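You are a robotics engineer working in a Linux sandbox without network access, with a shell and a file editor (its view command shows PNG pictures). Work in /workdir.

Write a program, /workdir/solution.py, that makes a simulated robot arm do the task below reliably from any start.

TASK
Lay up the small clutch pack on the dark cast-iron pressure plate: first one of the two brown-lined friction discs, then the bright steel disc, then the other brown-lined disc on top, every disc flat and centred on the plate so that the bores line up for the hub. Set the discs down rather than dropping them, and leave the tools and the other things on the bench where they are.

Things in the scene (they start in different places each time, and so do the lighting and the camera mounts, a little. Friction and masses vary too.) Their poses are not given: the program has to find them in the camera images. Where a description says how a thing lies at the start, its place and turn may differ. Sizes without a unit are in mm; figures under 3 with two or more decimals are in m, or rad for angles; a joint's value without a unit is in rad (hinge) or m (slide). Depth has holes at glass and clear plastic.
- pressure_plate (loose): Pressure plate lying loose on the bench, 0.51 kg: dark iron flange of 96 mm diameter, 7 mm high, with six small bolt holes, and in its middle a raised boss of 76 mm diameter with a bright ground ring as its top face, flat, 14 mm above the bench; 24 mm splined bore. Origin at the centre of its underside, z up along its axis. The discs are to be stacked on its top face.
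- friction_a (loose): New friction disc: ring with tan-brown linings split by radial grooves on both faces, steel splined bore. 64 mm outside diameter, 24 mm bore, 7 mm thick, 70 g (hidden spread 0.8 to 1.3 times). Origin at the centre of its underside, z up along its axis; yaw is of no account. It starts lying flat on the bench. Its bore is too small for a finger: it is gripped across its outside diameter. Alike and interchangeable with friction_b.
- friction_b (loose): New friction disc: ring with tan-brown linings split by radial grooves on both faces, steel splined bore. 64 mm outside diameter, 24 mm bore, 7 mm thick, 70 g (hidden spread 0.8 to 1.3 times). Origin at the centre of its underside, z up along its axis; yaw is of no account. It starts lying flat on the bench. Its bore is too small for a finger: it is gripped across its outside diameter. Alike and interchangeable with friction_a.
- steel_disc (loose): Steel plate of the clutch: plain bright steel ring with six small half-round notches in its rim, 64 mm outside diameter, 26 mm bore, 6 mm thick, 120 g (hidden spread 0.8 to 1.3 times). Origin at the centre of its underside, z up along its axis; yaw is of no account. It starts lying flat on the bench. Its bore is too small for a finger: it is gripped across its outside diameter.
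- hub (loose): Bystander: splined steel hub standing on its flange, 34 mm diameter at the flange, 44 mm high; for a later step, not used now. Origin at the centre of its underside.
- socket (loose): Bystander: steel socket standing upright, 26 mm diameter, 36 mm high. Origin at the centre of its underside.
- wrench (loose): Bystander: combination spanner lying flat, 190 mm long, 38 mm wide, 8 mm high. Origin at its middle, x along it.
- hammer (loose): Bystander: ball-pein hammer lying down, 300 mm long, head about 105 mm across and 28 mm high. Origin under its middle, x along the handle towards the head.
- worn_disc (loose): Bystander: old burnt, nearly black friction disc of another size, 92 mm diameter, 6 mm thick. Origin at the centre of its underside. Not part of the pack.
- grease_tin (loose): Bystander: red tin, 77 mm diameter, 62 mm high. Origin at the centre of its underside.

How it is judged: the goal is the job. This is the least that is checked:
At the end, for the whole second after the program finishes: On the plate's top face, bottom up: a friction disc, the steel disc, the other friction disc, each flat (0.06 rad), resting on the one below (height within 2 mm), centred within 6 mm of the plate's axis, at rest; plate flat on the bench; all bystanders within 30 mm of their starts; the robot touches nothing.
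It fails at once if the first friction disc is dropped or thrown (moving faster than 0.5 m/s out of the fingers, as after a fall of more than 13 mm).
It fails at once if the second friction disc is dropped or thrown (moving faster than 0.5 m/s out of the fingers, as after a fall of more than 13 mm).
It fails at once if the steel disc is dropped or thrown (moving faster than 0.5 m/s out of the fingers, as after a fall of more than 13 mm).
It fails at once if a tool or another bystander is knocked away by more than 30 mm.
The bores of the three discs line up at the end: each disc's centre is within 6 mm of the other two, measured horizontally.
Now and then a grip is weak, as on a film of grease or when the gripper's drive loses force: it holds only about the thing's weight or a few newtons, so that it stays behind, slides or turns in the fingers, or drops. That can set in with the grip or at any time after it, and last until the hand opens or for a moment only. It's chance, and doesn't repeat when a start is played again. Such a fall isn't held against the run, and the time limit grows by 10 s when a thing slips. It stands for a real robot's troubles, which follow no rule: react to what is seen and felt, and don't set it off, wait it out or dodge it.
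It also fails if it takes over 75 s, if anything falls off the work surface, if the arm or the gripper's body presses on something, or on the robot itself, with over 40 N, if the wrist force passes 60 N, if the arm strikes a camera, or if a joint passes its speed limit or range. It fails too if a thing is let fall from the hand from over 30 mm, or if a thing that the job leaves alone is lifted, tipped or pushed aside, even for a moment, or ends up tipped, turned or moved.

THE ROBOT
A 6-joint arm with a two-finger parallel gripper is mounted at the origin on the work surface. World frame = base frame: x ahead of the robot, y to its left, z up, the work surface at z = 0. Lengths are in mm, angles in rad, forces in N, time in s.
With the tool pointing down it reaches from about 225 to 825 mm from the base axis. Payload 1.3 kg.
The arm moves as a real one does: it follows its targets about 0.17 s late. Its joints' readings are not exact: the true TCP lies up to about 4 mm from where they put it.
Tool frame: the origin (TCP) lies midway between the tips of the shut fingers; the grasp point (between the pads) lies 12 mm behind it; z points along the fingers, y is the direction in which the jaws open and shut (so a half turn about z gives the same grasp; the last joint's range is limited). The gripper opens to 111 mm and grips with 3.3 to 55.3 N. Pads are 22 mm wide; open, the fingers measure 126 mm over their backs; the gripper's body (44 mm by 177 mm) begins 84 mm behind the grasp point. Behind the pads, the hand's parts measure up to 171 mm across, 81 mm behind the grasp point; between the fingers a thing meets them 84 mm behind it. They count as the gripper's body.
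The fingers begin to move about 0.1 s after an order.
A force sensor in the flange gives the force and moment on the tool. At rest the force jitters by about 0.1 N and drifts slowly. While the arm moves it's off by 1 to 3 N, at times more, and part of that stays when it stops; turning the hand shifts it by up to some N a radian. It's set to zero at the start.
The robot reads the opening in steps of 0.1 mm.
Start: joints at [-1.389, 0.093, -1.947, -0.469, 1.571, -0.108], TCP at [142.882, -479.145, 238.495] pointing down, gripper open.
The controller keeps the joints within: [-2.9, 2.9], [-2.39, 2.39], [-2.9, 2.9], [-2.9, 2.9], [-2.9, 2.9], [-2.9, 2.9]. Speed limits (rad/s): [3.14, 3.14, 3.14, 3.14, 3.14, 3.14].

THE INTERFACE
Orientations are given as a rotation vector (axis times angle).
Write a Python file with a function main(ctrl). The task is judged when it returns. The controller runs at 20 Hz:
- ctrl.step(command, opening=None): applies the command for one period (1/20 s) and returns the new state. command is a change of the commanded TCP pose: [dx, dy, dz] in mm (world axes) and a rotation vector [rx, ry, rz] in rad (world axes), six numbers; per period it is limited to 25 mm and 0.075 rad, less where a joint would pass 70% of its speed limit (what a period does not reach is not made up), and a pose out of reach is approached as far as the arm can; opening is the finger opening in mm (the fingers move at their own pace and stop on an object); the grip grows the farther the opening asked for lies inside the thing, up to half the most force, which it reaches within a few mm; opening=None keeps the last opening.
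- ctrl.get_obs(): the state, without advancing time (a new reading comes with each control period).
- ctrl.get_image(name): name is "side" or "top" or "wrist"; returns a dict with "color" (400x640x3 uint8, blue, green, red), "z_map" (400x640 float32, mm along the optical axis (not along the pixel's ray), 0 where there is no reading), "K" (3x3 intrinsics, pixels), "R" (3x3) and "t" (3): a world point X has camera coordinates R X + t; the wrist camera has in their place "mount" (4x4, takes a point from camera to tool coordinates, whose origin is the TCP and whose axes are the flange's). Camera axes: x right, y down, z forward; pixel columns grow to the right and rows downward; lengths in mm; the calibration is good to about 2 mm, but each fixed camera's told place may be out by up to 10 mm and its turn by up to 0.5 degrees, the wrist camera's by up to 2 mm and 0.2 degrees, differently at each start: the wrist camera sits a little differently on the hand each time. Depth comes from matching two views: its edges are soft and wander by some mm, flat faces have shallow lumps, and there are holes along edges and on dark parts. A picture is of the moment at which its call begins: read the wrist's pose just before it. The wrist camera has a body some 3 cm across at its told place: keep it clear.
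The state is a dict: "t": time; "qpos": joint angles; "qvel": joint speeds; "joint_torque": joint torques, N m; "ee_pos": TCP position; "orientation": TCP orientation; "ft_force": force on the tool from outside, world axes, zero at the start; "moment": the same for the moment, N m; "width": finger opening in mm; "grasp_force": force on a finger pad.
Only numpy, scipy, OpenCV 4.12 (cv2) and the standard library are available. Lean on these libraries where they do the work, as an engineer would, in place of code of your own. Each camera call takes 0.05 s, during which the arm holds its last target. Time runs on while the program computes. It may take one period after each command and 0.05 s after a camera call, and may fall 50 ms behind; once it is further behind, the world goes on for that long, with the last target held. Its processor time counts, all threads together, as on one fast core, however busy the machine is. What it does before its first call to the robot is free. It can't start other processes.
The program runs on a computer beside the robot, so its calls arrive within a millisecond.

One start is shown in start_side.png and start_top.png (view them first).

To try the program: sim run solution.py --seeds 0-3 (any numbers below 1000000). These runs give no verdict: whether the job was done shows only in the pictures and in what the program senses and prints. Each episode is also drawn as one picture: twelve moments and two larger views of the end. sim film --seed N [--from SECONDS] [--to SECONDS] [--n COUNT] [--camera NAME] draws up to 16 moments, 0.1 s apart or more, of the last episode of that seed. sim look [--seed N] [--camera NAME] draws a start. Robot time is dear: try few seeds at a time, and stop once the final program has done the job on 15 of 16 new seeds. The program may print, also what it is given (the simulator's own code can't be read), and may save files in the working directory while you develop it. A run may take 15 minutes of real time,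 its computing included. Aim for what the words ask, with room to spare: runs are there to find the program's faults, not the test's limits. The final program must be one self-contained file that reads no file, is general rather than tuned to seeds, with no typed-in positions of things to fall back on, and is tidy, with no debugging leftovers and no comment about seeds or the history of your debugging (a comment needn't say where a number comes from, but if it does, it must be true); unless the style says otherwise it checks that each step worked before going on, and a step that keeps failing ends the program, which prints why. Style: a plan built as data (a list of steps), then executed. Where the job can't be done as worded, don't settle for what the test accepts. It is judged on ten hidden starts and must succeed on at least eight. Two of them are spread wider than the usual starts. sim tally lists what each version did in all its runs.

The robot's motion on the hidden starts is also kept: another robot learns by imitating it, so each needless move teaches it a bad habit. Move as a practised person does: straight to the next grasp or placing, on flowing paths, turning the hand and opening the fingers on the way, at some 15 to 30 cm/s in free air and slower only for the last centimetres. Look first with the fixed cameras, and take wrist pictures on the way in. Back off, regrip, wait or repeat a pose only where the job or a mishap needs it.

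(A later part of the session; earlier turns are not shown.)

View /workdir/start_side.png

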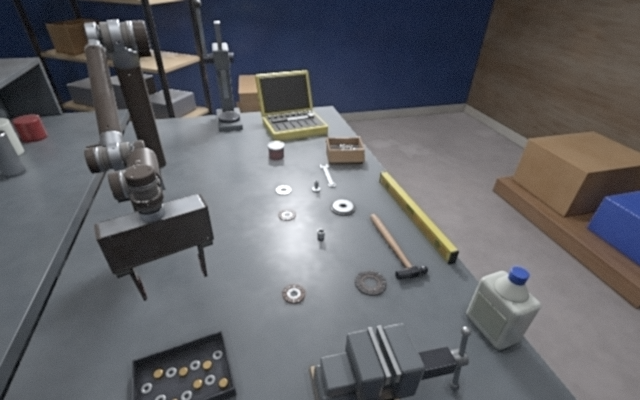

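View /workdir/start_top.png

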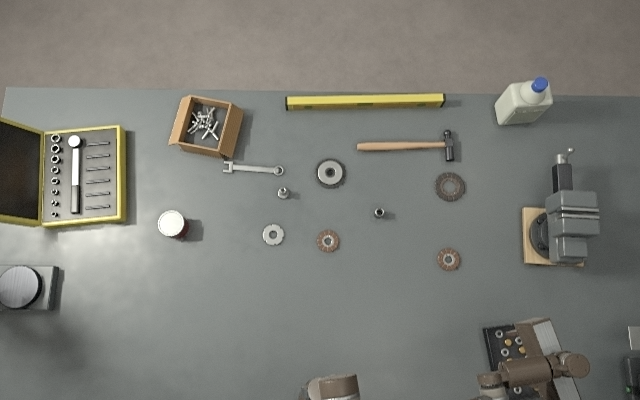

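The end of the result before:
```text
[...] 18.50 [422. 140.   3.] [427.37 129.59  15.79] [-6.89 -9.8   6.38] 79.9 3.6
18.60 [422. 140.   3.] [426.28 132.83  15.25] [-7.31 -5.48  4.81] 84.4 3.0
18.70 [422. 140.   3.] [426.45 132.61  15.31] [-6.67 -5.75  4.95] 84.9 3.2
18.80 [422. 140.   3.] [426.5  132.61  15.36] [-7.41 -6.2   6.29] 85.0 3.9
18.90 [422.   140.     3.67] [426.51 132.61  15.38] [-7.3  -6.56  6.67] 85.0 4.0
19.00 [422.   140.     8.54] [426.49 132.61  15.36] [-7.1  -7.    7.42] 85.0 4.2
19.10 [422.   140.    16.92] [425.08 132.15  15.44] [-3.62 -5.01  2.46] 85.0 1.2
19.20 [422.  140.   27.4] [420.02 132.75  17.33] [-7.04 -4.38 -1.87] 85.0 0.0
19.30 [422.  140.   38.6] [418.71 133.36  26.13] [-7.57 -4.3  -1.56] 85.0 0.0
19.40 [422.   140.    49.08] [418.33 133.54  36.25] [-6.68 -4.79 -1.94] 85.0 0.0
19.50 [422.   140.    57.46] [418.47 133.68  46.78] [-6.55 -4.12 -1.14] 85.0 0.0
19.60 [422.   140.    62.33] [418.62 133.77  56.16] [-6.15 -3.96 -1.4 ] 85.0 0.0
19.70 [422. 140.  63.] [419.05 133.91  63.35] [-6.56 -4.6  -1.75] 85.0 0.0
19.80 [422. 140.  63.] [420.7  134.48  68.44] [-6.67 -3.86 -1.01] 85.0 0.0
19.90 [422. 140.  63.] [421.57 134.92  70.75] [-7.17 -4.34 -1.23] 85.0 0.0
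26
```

View /workdir/pics/film_9_0.png

```bash
cd /workdir; cat > dev/v3.py <<'E'
import pickle,numpy as np,cv2
from scipy.spatial.transform import Rotation as Ro
np.set_printoptions(precision=2,suppress=True,linewidth=200)
L,I=pickle.load(open('dev/probe.pkl','rb'))
sel=[4,5,7,9,11,13,14,20,21,22,24,25]
ims=[I[k][1]['color'] for k in sel]
cv2.imwrite('dev/a.png',np.vstack([np.hstack(ims[i:i+3]) for i in range(0,len(ims),3)]))
H=[]
for k,(o,im) in enumerate(I):
    Rt=Ro.from_rotvec(o['orientation']).as_matrix();M=im['mount']
    v,u=np.mgrid[:400,:640];z=im['z_map']
    p=np.stack([u,v,np.ones_like(u)],-1)@np.linalg.inv(im['K']).T*z[...,None]
    w=(p@M[:3,:3].T+M[:3,3])@Rt.T+o['ee_pos'];h=w[...,2].copy();h[z==0]=np.nan
    m=np.abs(h)<10;m&=np.abs(h-np.median(h[m]))<3
    A=np.c_[w[m][:,:2]-o['ee_pos'][:2],np.ones(m.sum())];c=np.linalg.lstsq(A,h[m],rcond=None)[0]
    print(k,o['ee_pos'],Rt[:,2]*57.3,c*[1000,1000,1],np.std(A@c-h[m]))
    hc=cv2.applyColorMap(np.clip((np.nan_to_num(h)+5)*8,0,255).astype('u1'),cv2.COLORMAP_JET);hc[np.isnan(h)]=0;H.append(hc)
ims=[H[k] for k in sel]
cv2.imwrite('dev/b.png',np.vstack([np.hstack(ims[i:i+3]) for i in range(0,len(ims),3)]))
E
python dev/v3.py
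```

View /workdir/dev/a.png

View /workdir/dev/b.png

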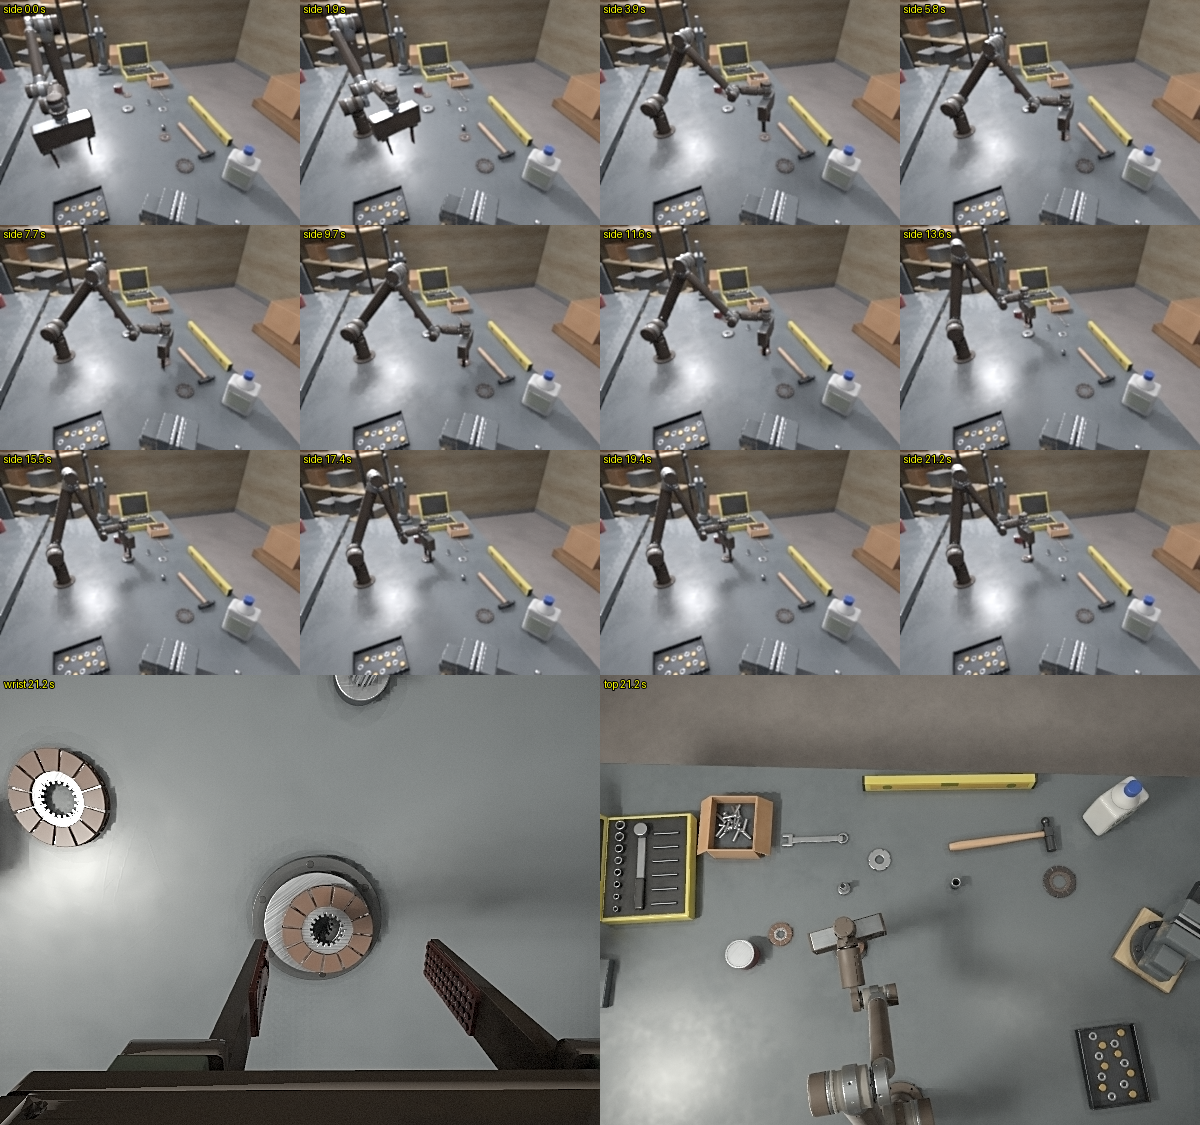

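```text
0 [ 144.64 -475.37  230.12] [ -0.47   0.83 -57.29] [ 0.72 -2.89  2.03] 0.9095095413089884
1 [ 188.76 -451.79  221.88] [ -0.12  -0.03 -57.3 ] [ 1.03 -2.9   2.01] 0.9125736899683164
2 [ 259.31 -410.97  203.31] [  0.34  -0.74 -57.29] [ 1.38 -2.91  2.02] 0.9146100644137692
3 [ 347.32 -358.71  174.27] [  1.16  -0.49 -57.29] [ 1.72 -2.57  2.  ] 0.8806496037951274
4 [ 433.32 -303.77  141.51] [  1.06  -0.18 -57.29] [ 2.73 -1.87  1.94] 0.7518832434513725
5 [ 509.41 -260.14  115.53] [  0.83  -0.86 -57.29] [ 3.13 -1.47  2.07] 0.7328319988065597
6 [ 566.26 -229.25   97.27] [  1.33  -0.78 -57.28] [ 3.33 -1.23  2.17] 0.7243043881923165
7 [ 585.43 -220.31   90.61] [  1.36  -0.99 -57.28] [ 3.33 -1.1   2.22] 0.7239287818619405
8 [ 586.24 -219.4    87.35] [  1.24  -1.1  -57.28] [ 3.38 -1.17  2.22] 0.7199597877510864
9 [ 587.89 -218.35   65.82] [  1.47  -1.07 -57.27] [ 3.32 -1.13  2.22] 0.7080178581494119
10 [ 586.61 -217.66   37.18] [  1.32  -0.99 -57.28] [ 3.3  -1.11  2.2 ] 0.686134039610239
11 [ 586.53 -217.5    25.68] [  1.36  -0.98 -57.28] [ 3.33 -1.15  2.18] 0.6769363573975973
12 [ 586.57 -217.58    2.06] [  1.41  -1.1  -57.27] [ 3.34 -1.1   2.17] 0.6634970331864251
13 [ 585.11 -216.75    2.82] [  1.05  -0.85 -57.28] [ 3.26 -1.15  2.18] 0.6630481194257073
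14 [ 585.65 -216.95   83.27] [  1.22  -0.92 -57.28] [ 3.32 -1.13  2.22] 0.7188963418120521
15 [ 586.07 -217.16   86.3 ] [  1.45  -1.13 -57.27] [ 3.38 -1.11  2.21] 0.7203053906115802
16 [ 573.19 -191.61   85.04] [  1.31  -1.28 -57.27] [ 3.28 -0.93  2.17] 0.7161023500103325
17 [ 553.21 -141.43   84.8 ] [  1.63  -0.67 -57.27] [ 3.24 -0.64  2.04] 0.7105561110039527
18 [525.35 -82.62  84.49] [  1.67  -0.74 -57.27] [ 3.07 -0.3   1.94] 0.7088724182680485
19 [495.56 -14.53  84.03] [  1.82  -0.34 -57.27] [2.91 0.07 1.83] 0.7128891166787782
20 [466.4   47.85  83.48] [  1.87  -0.25 -57.27] [2.8  0.43 1.76] 0.7122962794528842
21 [443.    97.15  82.98] [  1.86   0.46 -57.27] [2.73 0.73 1.69] 0.708438467952907
22 [427.29 128.53  81.54] [  1.76   0.2  -57.27] [2.65 0.94 1.68] 0.7092641471640744
23 [423.68 134.67  80.69] [  1.66   0.26 -57.28] [2.69 0.99 1.68] 0.7064686220160905
24 [423.61 135.4   38.82] [  1.64   0.44 -57.27] [2.69 1.01 1.61] 0.680697866853136
25 [421.57 134.92  70.75] [  1.26   0.43 -57.28] [2.68 0.97 1.65] 0.7029733067727392
```

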